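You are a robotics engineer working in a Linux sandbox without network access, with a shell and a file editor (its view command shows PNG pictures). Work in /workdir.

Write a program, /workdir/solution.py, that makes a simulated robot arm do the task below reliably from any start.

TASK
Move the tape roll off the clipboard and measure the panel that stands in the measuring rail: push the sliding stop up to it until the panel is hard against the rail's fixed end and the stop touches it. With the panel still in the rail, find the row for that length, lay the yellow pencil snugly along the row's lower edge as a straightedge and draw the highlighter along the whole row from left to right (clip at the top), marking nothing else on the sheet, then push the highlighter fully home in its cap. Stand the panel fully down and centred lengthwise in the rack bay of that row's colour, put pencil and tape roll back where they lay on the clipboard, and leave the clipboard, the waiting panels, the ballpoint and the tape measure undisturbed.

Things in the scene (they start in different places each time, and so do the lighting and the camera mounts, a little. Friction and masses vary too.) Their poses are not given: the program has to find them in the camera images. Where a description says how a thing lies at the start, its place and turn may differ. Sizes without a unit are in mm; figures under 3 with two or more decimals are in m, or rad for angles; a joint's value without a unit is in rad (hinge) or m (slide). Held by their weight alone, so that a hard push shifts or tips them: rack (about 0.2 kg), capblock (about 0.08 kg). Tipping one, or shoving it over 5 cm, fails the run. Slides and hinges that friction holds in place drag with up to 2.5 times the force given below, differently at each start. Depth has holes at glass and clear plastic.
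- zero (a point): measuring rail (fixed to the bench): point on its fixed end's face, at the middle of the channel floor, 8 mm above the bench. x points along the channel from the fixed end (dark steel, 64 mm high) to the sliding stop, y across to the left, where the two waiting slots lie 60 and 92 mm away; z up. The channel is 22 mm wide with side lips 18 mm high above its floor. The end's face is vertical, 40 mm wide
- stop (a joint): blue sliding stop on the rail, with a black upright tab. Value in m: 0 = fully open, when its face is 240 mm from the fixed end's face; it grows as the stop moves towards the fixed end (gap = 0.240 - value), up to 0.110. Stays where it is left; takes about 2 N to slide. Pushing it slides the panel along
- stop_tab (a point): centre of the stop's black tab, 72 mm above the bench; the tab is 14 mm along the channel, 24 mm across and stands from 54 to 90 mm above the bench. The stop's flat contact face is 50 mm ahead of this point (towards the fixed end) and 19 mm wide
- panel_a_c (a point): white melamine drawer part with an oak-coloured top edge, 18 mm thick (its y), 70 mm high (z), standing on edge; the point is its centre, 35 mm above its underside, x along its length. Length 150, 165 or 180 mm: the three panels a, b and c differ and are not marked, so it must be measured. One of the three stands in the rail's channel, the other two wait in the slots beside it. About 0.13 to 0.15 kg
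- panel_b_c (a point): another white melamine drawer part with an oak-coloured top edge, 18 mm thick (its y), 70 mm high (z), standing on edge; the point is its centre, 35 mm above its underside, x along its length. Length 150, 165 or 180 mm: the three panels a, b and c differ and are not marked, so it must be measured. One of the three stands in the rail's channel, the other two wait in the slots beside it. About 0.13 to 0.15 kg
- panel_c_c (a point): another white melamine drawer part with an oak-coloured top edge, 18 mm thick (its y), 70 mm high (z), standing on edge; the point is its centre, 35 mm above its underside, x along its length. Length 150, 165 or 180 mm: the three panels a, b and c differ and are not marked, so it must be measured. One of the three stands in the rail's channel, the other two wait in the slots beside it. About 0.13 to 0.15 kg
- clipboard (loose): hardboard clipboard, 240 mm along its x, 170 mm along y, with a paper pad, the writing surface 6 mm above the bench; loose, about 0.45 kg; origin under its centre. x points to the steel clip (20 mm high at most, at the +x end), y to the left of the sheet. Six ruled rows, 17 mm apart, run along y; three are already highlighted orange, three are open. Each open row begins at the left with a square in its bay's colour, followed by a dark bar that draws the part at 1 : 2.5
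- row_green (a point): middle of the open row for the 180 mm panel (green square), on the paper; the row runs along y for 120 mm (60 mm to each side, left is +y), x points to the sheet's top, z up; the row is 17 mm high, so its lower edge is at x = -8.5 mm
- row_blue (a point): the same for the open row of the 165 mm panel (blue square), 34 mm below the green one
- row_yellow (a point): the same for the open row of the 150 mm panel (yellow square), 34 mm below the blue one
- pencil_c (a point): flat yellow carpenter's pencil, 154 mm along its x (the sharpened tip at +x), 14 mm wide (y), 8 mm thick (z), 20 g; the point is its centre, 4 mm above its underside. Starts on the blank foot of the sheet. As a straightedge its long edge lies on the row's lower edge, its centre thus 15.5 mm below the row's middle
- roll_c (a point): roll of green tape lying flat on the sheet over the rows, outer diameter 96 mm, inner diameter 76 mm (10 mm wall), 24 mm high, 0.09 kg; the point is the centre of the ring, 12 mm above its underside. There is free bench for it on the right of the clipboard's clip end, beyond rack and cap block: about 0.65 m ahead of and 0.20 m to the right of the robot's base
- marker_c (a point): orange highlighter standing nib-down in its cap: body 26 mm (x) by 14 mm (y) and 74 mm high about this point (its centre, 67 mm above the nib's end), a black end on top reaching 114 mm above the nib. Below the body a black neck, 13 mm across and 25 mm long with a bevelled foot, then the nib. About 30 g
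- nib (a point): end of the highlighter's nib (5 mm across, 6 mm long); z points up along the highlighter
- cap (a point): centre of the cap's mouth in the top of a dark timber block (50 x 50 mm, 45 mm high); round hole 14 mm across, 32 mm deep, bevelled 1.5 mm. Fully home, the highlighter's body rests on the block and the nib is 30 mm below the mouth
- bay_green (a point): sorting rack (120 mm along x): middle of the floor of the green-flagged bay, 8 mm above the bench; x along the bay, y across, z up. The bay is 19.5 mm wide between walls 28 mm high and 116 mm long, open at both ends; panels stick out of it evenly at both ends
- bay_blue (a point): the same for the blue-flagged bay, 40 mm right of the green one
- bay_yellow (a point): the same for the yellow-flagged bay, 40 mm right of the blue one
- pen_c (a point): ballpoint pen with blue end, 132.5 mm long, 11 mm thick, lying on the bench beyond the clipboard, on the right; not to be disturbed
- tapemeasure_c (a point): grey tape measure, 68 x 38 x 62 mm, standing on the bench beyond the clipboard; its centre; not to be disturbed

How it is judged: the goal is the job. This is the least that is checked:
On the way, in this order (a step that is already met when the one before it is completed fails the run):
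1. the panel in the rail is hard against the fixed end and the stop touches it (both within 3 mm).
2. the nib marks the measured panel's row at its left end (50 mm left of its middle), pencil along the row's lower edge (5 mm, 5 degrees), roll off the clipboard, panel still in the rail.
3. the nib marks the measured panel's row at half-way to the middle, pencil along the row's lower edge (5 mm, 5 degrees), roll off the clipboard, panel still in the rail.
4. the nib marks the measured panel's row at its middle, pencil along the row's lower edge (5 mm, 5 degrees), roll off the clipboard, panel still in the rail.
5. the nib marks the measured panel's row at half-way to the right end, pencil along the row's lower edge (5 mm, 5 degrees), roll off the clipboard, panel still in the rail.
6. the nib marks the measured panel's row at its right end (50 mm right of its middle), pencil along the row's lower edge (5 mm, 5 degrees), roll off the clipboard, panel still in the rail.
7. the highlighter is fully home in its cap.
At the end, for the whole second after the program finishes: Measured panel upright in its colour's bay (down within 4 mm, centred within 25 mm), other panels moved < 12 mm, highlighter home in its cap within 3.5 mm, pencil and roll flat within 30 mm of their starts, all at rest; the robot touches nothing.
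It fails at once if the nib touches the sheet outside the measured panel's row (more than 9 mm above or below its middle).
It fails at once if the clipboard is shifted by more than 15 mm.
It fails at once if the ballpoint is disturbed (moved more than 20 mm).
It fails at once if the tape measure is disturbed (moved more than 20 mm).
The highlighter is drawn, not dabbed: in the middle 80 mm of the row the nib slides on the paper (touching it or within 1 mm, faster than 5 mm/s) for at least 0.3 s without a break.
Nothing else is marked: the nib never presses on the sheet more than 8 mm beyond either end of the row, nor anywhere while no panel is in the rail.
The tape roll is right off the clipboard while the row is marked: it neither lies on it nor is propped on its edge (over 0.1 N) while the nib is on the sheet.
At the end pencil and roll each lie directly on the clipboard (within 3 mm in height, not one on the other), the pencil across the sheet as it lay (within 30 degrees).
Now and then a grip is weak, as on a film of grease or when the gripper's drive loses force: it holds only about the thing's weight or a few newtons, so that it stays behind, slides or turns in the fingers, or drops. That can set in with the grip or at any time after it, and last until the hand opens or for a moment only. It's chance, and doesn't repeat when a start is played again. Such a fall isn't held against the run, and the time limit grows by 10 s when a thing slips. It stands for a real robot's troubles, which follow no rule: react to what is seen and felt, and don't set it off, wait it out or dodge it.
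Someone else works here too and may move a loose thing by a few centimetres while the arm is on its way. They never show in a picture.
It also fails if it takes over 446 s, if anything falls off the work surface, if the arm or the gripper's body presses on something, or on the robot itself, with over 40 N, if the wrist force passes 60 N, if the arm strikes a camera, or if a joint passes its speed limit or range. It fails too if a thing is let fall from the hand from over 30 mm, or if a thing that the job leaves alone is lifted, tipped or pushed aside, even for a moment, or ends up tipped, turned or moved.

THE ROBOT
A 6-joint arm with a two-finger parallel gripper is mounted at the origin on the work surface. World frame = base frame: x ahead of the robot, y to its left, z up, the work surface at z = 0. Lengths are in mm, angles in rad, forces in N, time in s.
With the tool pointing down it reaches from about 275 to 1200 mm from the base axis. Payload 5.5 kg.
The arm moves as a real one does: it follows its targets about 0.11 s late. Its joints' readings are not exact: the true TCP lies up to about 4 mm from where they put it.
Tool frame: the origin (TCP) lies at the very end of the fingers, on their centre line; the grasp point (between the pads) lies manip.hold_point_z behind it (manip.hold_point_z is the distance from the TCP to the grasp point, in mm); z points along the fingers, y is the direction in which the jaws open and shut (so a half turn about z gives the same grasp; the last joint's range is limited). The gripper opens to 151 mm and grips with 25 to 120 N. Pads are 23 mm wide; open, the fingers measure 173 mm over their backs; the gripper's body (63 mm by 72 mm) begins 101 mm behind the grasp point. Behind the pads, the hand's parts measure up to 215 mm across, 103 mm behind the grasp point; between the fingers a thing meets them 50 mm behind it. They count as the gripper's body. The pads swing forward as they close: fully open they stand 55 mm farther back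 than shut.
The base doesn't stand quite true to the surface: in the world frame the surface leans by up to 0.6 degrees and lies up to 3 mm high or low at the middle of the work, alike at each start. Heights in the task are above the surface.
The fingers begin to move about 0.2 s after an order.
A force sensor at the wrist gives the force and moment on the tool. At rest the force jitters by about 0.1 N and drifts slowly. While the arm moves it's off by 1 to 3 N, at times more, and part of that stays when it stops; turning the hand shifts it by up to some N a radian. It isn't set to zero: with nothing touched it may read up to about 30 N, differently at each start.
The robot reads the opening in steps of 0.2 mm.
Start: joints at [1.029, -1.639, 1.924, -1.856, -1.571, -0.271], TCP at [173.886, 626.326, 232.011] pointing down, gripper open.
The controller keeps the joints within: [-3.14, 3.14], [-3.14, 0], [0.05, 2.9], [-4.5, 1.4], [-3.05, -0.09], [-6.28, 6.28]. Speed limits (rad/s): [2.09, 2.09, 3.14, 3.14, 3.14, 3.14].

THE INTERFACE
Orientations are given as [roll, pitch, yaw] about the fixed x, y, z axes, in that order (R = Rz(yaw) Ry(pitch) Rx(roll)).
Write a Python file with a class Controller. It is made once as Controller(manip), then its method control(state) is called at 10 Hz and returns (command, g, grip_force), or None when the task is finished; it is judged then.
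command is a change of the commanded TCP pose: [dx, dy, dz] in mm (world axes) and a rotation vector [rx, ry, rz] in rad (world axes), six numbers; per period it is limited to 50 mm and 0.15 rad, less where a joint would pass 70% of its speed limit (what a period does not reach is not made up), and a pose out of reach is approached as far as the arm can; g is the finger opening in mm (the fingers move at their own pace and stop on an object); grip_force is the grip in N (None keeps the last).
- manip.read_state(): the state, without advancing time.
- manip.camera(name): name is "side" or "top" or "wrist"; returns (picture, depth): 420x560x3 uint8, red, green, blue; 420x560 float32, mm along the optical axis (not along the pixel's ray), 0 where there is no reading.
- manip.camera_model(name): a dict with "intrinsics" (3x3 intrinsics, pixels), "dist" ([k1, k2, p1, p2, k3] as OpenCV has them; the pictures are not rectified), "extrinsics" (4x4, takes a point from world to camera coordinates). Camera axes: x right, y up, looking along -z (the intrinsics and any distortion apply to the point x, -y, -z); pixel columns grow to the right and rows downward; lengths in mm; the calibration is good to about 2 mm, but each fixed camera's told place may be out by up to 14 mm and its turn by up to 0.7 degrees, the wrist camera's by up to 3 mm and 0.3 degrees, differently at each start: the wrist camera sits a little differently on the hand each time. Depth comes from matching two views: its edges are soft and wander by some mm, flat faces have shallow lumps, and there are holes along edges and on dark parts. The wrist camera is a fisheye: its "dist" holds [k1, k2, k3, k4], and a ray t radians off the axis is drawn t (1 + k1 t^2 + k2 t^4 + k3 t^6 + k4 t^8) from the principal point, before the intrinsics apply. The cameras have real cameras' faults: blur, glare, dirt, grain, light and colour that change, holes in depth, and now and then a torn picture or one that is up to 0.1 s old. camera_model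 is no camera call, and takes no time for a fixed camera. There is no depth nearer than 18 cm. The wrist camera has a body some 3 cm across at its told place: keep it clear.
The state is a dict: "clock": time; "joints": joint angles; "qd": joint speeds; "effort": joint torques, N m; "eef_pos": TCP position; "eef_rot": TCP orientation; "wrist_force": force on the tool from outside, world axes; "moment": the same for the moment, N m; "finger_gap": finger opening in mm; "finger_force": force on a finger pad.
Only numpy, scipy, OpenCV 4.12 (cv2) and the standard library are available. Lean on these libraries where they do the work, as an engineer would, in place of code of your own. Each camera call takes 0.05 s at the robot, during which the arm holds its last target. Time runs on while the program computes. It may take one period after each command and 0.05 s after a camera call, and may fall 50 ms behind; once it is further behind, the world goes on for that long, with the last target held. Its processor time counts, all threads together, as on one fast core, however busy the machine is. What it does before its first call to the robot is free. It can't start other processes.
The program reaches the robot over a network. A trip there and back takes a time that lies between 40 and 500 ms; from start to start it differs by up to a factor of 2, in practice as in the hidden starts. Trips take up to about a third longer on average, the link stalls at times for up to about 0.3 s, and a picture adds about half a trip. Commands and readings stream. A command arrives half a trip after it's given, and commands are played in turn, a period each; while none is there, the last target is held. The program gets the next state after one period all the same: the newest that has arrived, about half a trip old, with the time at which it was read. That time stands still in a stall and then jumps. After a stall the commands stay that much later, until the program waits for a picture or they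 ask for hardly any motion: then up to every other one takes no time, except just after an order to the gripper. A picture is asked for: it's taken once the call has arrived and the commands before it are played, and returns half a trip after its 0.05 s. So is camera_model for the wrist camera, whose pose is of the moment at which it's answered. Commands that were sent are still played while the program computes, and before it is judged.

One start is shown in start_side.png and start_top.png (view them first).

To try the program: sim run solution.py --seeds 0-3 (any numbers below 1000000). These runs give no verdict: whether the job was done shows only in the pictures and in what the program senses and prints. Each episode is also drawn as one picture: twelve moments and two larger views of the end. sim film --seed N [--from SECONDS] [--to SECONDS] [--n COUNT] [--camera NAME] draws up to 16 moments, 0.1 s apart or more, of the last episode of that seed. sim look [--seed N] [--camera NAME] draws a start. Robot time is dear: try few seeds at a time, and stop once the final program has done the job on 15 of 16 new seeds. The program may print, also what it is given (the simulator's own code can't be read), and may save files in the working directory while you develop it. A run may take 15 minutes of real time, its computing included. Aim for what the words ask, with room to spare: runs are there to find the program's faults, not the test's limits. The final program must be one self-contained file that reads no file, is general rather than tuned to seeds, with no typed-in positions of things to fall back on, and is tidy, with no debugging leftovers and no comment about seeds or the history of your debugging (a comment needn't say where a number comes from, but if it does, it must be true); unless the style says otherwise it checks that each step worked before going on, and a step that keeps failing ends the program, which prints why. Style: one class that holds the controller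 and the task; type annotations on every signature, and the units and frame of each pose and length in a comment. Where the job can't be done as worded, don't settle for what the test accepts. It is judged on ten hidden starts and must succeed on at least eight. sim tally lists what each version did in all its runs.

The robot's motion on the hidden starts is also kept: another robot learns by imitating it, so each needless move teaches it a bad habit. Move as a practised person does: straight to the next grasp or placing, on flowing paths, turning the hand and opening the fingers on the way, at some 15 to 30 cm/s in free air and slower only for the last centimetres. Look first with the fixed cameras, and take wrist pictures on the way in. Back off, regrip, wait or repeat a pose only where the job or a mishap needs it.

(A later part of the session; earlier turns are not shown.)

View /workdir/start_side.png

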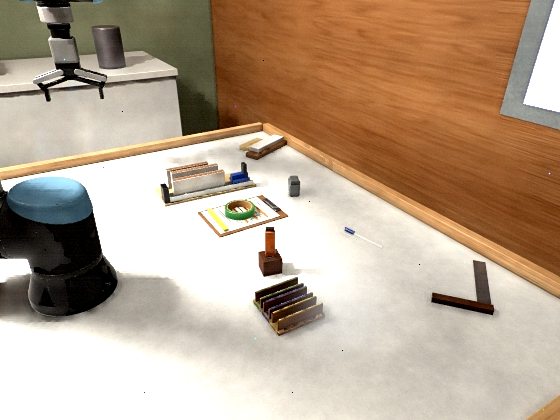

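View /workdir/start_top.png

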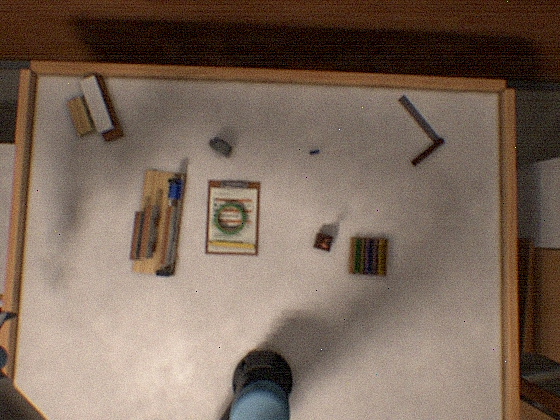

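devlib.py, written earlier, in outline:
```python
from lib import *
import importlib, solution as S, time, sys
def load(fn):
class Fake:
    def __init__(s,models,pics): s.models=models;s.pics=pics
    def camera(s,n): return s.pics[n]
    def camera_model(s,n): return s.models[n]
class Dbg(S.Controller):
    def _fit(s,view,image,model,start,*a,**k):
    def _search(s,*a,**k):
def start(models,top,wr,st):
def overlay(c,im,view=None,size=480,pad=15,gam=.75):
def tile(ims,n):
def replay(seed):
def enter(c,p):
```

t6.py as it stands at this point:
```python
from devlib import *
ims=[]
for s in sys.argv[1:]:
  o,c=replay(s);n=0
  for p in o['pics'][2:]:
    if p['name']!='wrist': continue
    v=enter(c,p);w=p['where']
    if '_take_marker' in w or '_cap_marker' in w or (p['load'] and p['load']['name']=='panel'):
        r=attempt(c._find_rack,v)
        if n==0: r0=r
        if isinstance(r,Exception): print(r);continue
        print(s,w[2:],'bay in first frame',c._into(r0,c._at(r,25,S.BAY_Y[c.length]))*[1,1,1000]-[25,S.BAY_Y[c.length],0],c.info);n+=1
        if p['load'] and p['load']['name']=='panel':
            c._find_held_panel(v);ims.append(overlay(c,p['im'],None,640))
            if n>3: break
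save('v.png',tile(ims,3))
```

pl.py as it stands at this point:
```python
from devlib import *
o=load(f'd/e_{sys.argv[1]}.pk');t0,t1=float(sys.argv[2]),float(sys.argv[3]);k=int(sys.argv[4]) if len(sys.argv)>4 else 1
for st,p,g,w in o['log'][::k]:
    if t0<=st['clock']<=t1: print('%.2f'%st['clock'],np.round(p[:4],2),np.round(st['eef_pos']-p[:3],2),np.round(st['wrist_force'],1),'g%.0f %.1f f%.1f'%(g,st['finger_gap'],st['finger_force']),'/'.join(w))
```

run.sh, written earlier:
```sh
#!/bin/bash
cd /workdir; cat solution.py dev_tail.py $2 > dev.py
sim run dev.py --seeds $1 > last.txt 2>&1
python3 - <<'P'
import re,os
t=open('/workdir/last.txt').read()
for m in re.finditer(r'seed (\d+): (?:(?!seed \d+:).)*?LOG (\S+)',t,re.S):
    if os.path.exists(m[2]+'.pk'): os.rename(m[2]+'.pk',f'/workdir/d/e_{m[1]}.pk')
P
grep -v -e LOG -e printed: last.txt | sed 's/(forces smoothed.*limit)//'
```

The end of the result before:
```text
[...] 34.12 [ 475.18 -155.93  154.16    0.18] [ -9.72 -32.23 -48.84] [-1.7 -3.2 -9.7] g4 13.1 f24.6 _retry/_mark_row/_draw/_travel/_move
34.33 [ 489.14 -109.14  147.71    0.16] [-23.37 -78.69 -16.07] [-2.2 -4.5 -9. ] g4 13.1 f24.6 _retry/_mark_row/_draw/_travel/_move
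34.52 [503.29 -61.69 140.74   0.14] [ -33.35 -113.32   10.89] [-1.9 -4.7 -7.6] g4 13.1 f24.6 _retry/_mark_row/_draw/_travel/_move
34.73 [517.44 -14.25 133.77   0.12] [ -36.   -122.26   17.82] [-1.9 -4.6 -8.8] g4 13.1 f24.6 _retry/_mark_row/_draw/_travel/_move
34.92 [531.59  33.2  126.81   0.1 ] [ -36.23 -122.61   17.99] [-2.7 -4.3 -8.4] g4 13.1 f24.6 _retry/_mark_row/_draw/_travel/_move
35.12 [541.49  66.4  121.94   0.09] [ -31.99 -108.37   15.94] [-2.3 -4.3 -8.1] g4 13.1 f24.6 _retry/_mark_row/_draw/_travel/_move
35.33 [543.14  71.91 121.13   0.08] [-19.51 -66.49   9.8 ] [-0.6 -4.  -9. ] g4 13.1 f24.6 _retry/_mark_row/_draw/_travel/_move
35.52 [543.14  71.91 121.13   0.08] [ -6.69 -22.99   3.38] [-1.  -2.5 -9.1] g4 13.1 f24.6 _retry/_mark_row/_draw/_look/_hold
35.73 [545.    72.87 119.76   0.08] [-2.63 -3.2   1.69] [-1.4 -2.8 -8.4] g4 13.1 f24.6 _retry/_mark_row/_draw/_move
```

```bash
cd /workdir && ./run.sh 24-29 i1.py
```

```text
seed 24: ran (79.33 s, 1.97 s of it while the program computed)
  peaks : {'wrist_N': 20.32, 'joint_speed': 0.36}; upsets: ['rack was moved 35 mm at 15.3 s']
    The panel measures 180.4 mm: it is the 180 mm part
    seat marker 0.09 [  0. -59.   0.]
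    seat panel 0.41 [-1.0720e+00 -3.2984e+01  1.7000e-02]
    Done
seed 25: ran (82.16 s, 2.02 s of it while the program computed)
  peaks : {'wrist_N': 21.28, 'joint_speed': 0.37}
    The panel measures 181.0 mm: it is the 180 mm part
    seat marker 0.03 [  0. -59.   0.]
    seat panel 0.15 [-2.7230e+00 -3.3268e+01  7.0000e-03]
    Done
seed 26: ran (76.0 s, 2.07 s of it while the program computed)
  peaks : {'wrist_N': 23.52, 'joint_speed': 0.38}
    The panel measures 151.3 mm: it is the 150 mm part
    seat marker -0.15 [  0. -59.   0.]
    seat panel 0.49 [-2.5040e+00 -3.2928e+01  2.0000e-02]
    Done
seed 27: ran (78.39 s, 2.25 s of it while the program computed)
  peaks : {'wrist_N': 21.19, 'joint_speed': 0.29}; upsets: ['rack was moved 32 mm at 15.4 s']
    The panel measures 151.1 mm: it is the 150 mm part
    seat marker 0.19 [  0. -59.   0.]
    seat panel 0.6 [-2.1740e+00 -3.8092e+01  1.5000e-02]
    Done
seed 28: ran (90.46 s, 2.01 s of it while the program computed)
  peaks : {'wrist_N': 19.66, 'joint_speed': 0.35}
    The panel measures 149.8 mm: it is the 150 mm part
    seat marker 0.02 [  0. -59.   0.]
    seat panel -0.63 [-2.2480e+00 -3.3697e+01  6.0000e-03]
    Done
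seed 29: ran (76.33 s, 1.71 s of it while the program computed)
  peaks : {'wrist_N': 52.89, 'joint_speed': 0.45}
    The panel measures 151.9 mm: it is the 150 mm part
    seat marker 0.04 [  0. -59.   0.]
    seat panel -0.42 [-2.2060e+00 -3.5795e+01  1.0000e-02]
    Done
seed 24 drawn, picture: /workdir/pics/film_47_24.png
seed 25 drawn, picture: /workdir/pics/film_47_25.png
seed 26 drawn, picture: /workdir/pics/film_47_26.png
seed 27 drawn, picture: /workdir/pics/film_47_27.png
seed 28 drawn, picture: /workdir/pics/film_47_28.png
seed 29 drawn, picture: /workdir/pics/film_47_29.png
6 run
```

```bash
cd /workdir && cat > pk.py <<'E'
from devlib import *
for s in sys.argv[1:]:
    L=load(f'd/e_{s}.pk')['log'];F=np.array([x[0]['wrist_force'] for x in L]);F=np.linalg.norm(F-np.median(F,0),axis=1);out={}
    for f,x in zip(F,L):
        if f>9:
            k='/'.join(x[3][1:]);out[k]=max(out.get(k,(0,0)),(round(f),round(x[0]['clock'],1)))
    print(s,out)
E
python3 pk.py 24 25 26 27 28 29; sim tally | tail -3
```

View /workdir/pics/film_47_29.png

```text
24 {'_measure_panel/_feel': (10, 8.8), '_mark_row/_move_roll/_approach/_travel/_move': (21, 9.2), '_mark_row/_move_roll/_travel/_move': (18, 13.8), '_cap_marker/_release/_open': (14, 45.3), '_rack_panel/_release/_open': (13, 61.6), '_put_back/_move_roll/_travel/_move': (17, 73.2)}
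25 {'_measure_panel/_feel': (11, 8.6), '_mark_row/_move_roll/_approach/_travel/_move': (21, 8.9), '_mark_row/_move_roll/_travel/_move': (17, 12.8), '_cap_marker/_release/_open': (12, 46.0), '_rack_panel/_release/_hold': (10, 62.9), '_rack_panel/_release/_open': (15, 63.2), '_put_back/_move_roll/_travel/_move': (17, 75.7)}
26 {'_measure_panel/_feel': (11, 9.1), '_mark_row/_move_roll/_approach/_travel/_move': (24, 9.3), '_mark_row/_move_roll/_release/_open': (9, 15.7), '_mark_row/_move_pencil/_travel/_move': (17, 20.4), '_cap_marker/_release/_hold': (11, 43.2), '_cap_marker/_release/_open': (13, 43.3), '_rack_panel/_release/_open': (9, 58.6), '_put_back/_move_pencil/_travel/_move': (23, 63.8)}
27 {'_measure_panel/_feel': (15, 9.3), '_mark_row/_move_roll/_approach/_travel/_move': (22, 9.6), '_cap_marker/_release/_open': (13, 44.4), '_rack_panel/_release/_open': (12, 60.0)}
28 {'_measure_panel/_feel': (10, 10.4), '_mark_row/_move_roll/_approach/_travel/_move': (19, 10.9), '_mark_row/_move_roll/_travel/_move': (10, 15.4), '_cap_marker/_release/_open': (14, 50.2), '_rack_panel/_release/_hold': (9, 69.6), '_rack_panel/_release/_open': (14, 70.0)}
29 {'_measure_panel/_feel': (14, 9.3), '_mark_row/_move_roll/_approach/_travel/_move': (19, 9.6), '_cap_marker/_release/_open': (10, 43.4), '_rack_panel/_seat/_seat/_feel': (42, 57.3), '_rack_panel/_seat/_seat/_look/_hold': (53, 57.6), '_rack_panel/_release/_hold': (39, 57.7), '_rack_panel/_release/_open': (10, 58.8)}
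version 14, dev.py: 4 runs, on seeds 20-23; peak wrist force 23 N, highest fall 0 mm, largest shift of a thing to be left alone 175 mm
version 15, dev.py: 6 runs, on seeds 24-29; peak wrist force 53 N, highest fall 0 mm, largest shift of a thing to be left alone 1 mm
The program as it stands hasn't run.
```

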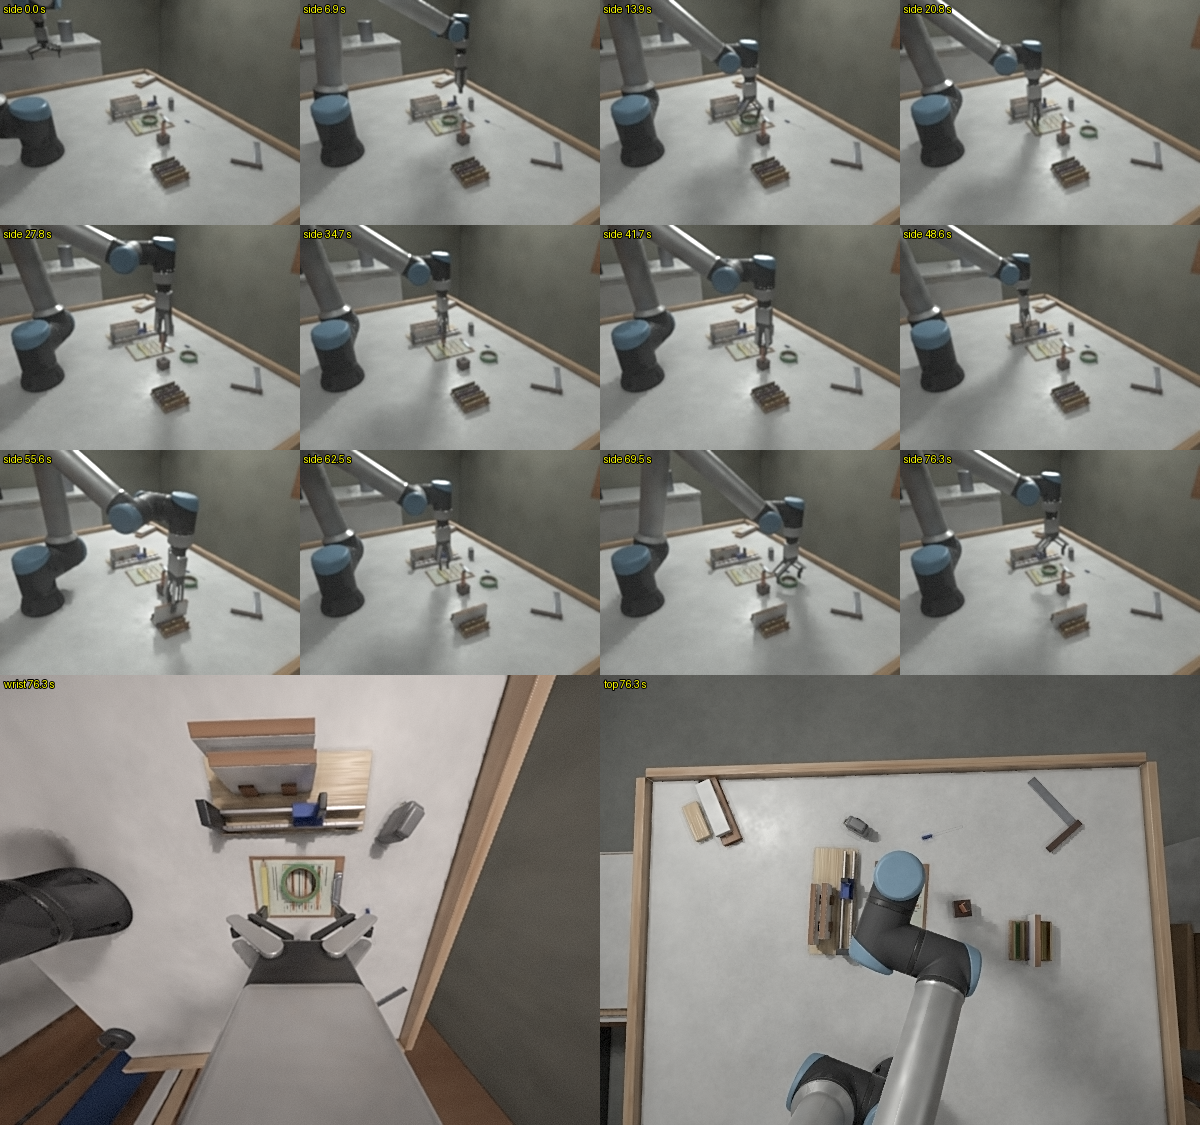

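```bash
cd /workdir && python3 t6.py 29 28 27 26; python3 pl.py 29 52 59.5 2 | cut -c1-150; python3 - <<'E'
from devlib import *
o=load('d/e_29.pk')
for p in o['pics']: print(p['where'][2:5],p['spots'].get('rack'))
E
```

View /workdir/v.png

```text
the rack is not seen
the rack is not seen
29 ['_rack_panel', '_look', '_persist'] bay in first frame [0. 0. 0.] ['search 0.36', 'fit 0.75 d[ 0.   -0.41  0.01]']
the rack is not seen
28 ['_mark_row', '_take_marker', '_approach', '_look', '_persist'] bay in first frame [-0.  0.  0.] ['search 0.50', 'fit 0.81 d[-0.01  1.23 -0.  ]']
28 ['_cap_marker', '_look', '_persist'] bay in first frame [-1.376 -0.062  4.782] ['search 0.50', 'fit 0.82 d[-0.01  1.05  0.  ]']
28 ['_rack_panel', '_look', '_persist'] bay in first frame [-1.51  -0.591  3.043] ['search 0.37', 'fit 0.99 d[ 0.01 -0.94  0.  ]']
27 ['_mark_row', '_take_marker', '_approach', '_look', '_persist'] bay in first frame [0. 0. 0.] ['search 0.42', 'fit 0.71 d[ 0.    0.92 -0.01]']
27 ['_cap_marker', '_look', '_persist'] bay in first frame [-1.442  0.244  2.088] ['search 0.38', 'fit 0.74 d[0.01 1.87 0.  ]']
27 ['_rack_panel', '_look', '_persist'] bay in first frame [-1.715  0.383 -3.602] ['search 0.37', 'fit 1.00 d[-0.   -0.84 -0.  ]']
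26 ['_mark_row', '_take_marker', '_approach', '_look', '_persist'] bay in first frame [-0.  0.  0.] ['search 0.67', 'fit 1.00 d[0.01 1.18 0.01]']
26 ['_cap_marker', '_look', '_persist'] bay in first frame [ 1.574 -0.097  0.905] ['search 0.67', 'fit 1.00 d[0.01 1.18 0.  ]']
26 ['_rack_panel', '_look', '_persist'] bay in first frame [ 1.508 -0.299 -1.006] ['search 0.40', 'fit 1.00 d[-0.   -0.48 -0.  ]']
52.02 [ 421.37 -400.57  132.27    0.1 ] [ 16.57 118.16  49.34] [-2.6  0.4 -1.4] g8 17.2 f24.8 _retry/_rack_panel/_travel/_move
52.23 [ 415.84 -440.63  115.52    0.12] [ 15.74 112.5   47.02] [-3.   1.2 -3.5] g8 17.2 f24.8 _retry/_rack_panel/_travel/_move
52.42 [ 414.   -454.    109.93    0.12] [11.24 80.14 33.48] [-2.7 -0.1 -2.5] g8 17.2 f24.8 _retry/_rack_panel/_travel/_move
52.62 [ 414.   -454.    109.93    0.12] [ 5.02 35.51 14.8 ] [-3.8  0.1 -1.8] g8 17.2 f24.8 _retry/_rack_panel/_look/_hold
52.83 [ 414.58 -452.67  109.12    0.12] [0.14 4.88 3.16] [-3.  -0.1 -2.7] g8 17.2 f24.8 _retry/_rack_panel/_move
53.67 [ 419.25 -442.02  102.6     0.08] [ -5.33 -11.87   7.22] [-2.9  0.9 -2.3] g8 17.0 f31.5 _retry/_rack_panel/_move
53.88 [ 426.24 -426.04   92.81    0.02] [-12.17 -27.61  16.9 ] [-3.1  0.5 -2. ] g8 17.0 f31.5 _retry/_rack_panel/_move
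54.08 [ 432.21 -412.41   83.74   -0.03] [-16.01 -36.47  22.99] [-3.8  0.1 -1.7] g8 17.0 f31.6 _retry/_rack_panel/_move
54.27 [ 434.09 -408.11   77.45   -0.05] [-11.93 -27.06  20.92] [-2.5 -0.2 -2.3] g8 17.0 f31.6 _retry/_rack_panel/_move
54.48 [ 434.09 -408.11   72.56   -0.05] [ -5.18 -11.67  16.23] [-3.3  1.  -2.9] g8 17.0 f31.6 _retry/_rack_panel/_move
54.67 [ 434.09 -408.11   69.65   -0.05] [-0.89 -1.78 11.15] [-2.5  0.8 -2.8] g8 17.0 f31.6 _retry/_rack_panel/_move
54.88 [ 434.09 -408.11   69.34   -0.05] [-0.06  0.1   5.9 ] [-3.4  0.5 -2.1] g8 17.0 f31.6 _retry/_rack_panel/_feel
55.08 [ 434.09 -408.11   69.34   -0.05] [-0.08  0.14  1.64] [-3.5  0.1 -2.1] g8 17.0 f31.6 _retry/_rack_panel/_feel
55.27 [ 434.09 -408.11   68.84   -0.05] [-0.09  0.13  0.49] [-3.3  0.4 -2.5] g8 17.0 f31.6 _retry/_rack_panel/_feel
55.48 [ 434.09 -408.11   68.34   -0.05] [-0.06  0.1   0.9 ] [-3.5  0.1 -2.2] g8 17.0 f31.6 _retry/_rack_panel/_feel
55.67 [ 434.09 -408.11   68.05   -0.05] [-0.05  0.07  1.  ] [-3.2  0.3 -2.1] g8 17.0 f31.6 _retry/_rack_panel/_feel
55.88 [ 433.67 -408.09   66.44   -0.05] [0.37 0.05 2.09] [-3.3  0.1 -2.4] g8 17.0 f31.6 _retry/_rack_panel/_move
56.08 [ 432.51 -408.03   62.01   -0.05] [1.53 0.03 6.15] [-3.   0.4 -2.3] g8 17.0 f31.6 _retry/_rack_panel/_move
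56.27 [ 431.49 -407.98   56.56   -0.05] [ 2.45 -0.08 10.97] [-2.9  0.3 -1.9] g8 17.0 f31.6 _retry/_rack_panel/_move
56.48 [ 431.2  -407.97   49.5    -0.05] [ 2.02 -0.01 15.05] [-3.3  0.1 -2.2] g8 17.0 f31.6 _retry/_rack_panel/_move
56.67 [ 431.2  -407.97   43.75   -0.05] [ 0.76  0.06 15.96] [-3.4  0.7 -2.1] g8 17.0 f31.6 _retry/_rack_panel/_move
56.88 [ 431.2  -407.97   40.76   -0.05] [ 0.02  0.07 12.81] [-3.3  0.4 -2.2] g8 17.0 f31.6 _retry/_rack_panel/_move
57.08 [ 431.2  -407.97   40.21   -0.05] [-0.13  0.12  6.57] [-3.4  0.5 -2.2] g8 17.0 f31.6 _retry/_rack_panel/_move
57.27 [ 431.2  -407.97   41.61   -0.05] [ 0.19 -0.76  1.71] [-13.2  10.1  39.3] g8 17.0 f37.3 _retry/_rack_panel/_seat/_seat/_feel
57.48 [ 431.2  -407.97   41.61   -0.05] [ 0.65 -1.29  0.84] [-14.6  14.1  46.4] g8 17.0 f38.5 _retry/_rack_panel/_seat/_seat/_look/_hold
57.67 [ 431.2  -407.97   41.61   -0.05] [ 0.66 -1.31  0.86] [-12.   11.5  35.7] g8 17.0 f37.3 _retry/_rack_panel/_release/_hold
58.38 [ 431.2  -407.97   41.61   -0.05] [ 0.6  -1.    0.95] [-2.2 -0.9  8.2] g28 17.0 f34.3 _retry/_rack_panel/_release/_open
58.58 [ 431.2  -407.97   41.61   -0.05] [ 0.63 -1.01  0.95] [-2.2 -0.9  8.5] g28 17.0 f34.3 _retry/_rack_panel/_release/_open
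58.78 [ 431.2  -407.97   41.61   -0.05] [ 0.62 -1.03  0.97] [-2.2 -0.8  8.2] g28 17.0 f34.3 _retry/_rack_panel/_release/_open
58.98 [ 431.2  -407.97   51.61   -0.05] [-0.03  0.02 -9.97] [-3.  -0.2 -1.1] g28 28.0 f0.0 _retry/_put_back/_move_pencil/_approach/_travel/_move
59.18 [ 431.89 -404.96   78.04   -0.04] [ -0.65  -3.   -36.4 ] [-3.1 -0.2 -0.9] g28 28.0 f0.0 _retry/_put_back/_move_pencil/_approach/_travel/_move
59.38 [ 438.2  -377.19   97.85    0.08] [ -7.11 -30.62 -53.52] [-2.7  0.1 -1.9] g32 28.0 f0.0 _retry/_put_back/_move_pencil/_approach/_travel/_move
['_calibrate_wrist'] None
['_survey'] None
['_measure_panel', '_look', '_persist'] [ 434. -414.    0.]
['_mark_row', '_move_roll', '_approach'] [ 434. -414.    0.]
['_mark_row', '_move_pencil', '_approach'] [ 434. -414.    0.]
['_mark_row', '_take_marker', '_approach'] [ 434. -414.    0.]
['_mark_row', '_draw', '_look'] [ 434. -414.    0.]
['_cap_marker', '_look', '_persist'] [ 434. -414.    0.]
['_rack_panel', '_take_panel', '_approach'] [ 434. -414.    0.]
['_rack_panel', '_look', '_persist'] [ 434. -414.    0.]
['_rack_panel', '_seat', '_seat'] [ 431.001 -367.914   -0.048]
['_put_back', '_move_pencil', '_approach'] [ 431.001 -367.914   -0.048]
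['_put_back', '_move_roll', '_approach'] [ 431.001 -367.914   -0.048]
['_put_back', '_look', '_persist'] [ 431.001 -367.914   -0.048]
```

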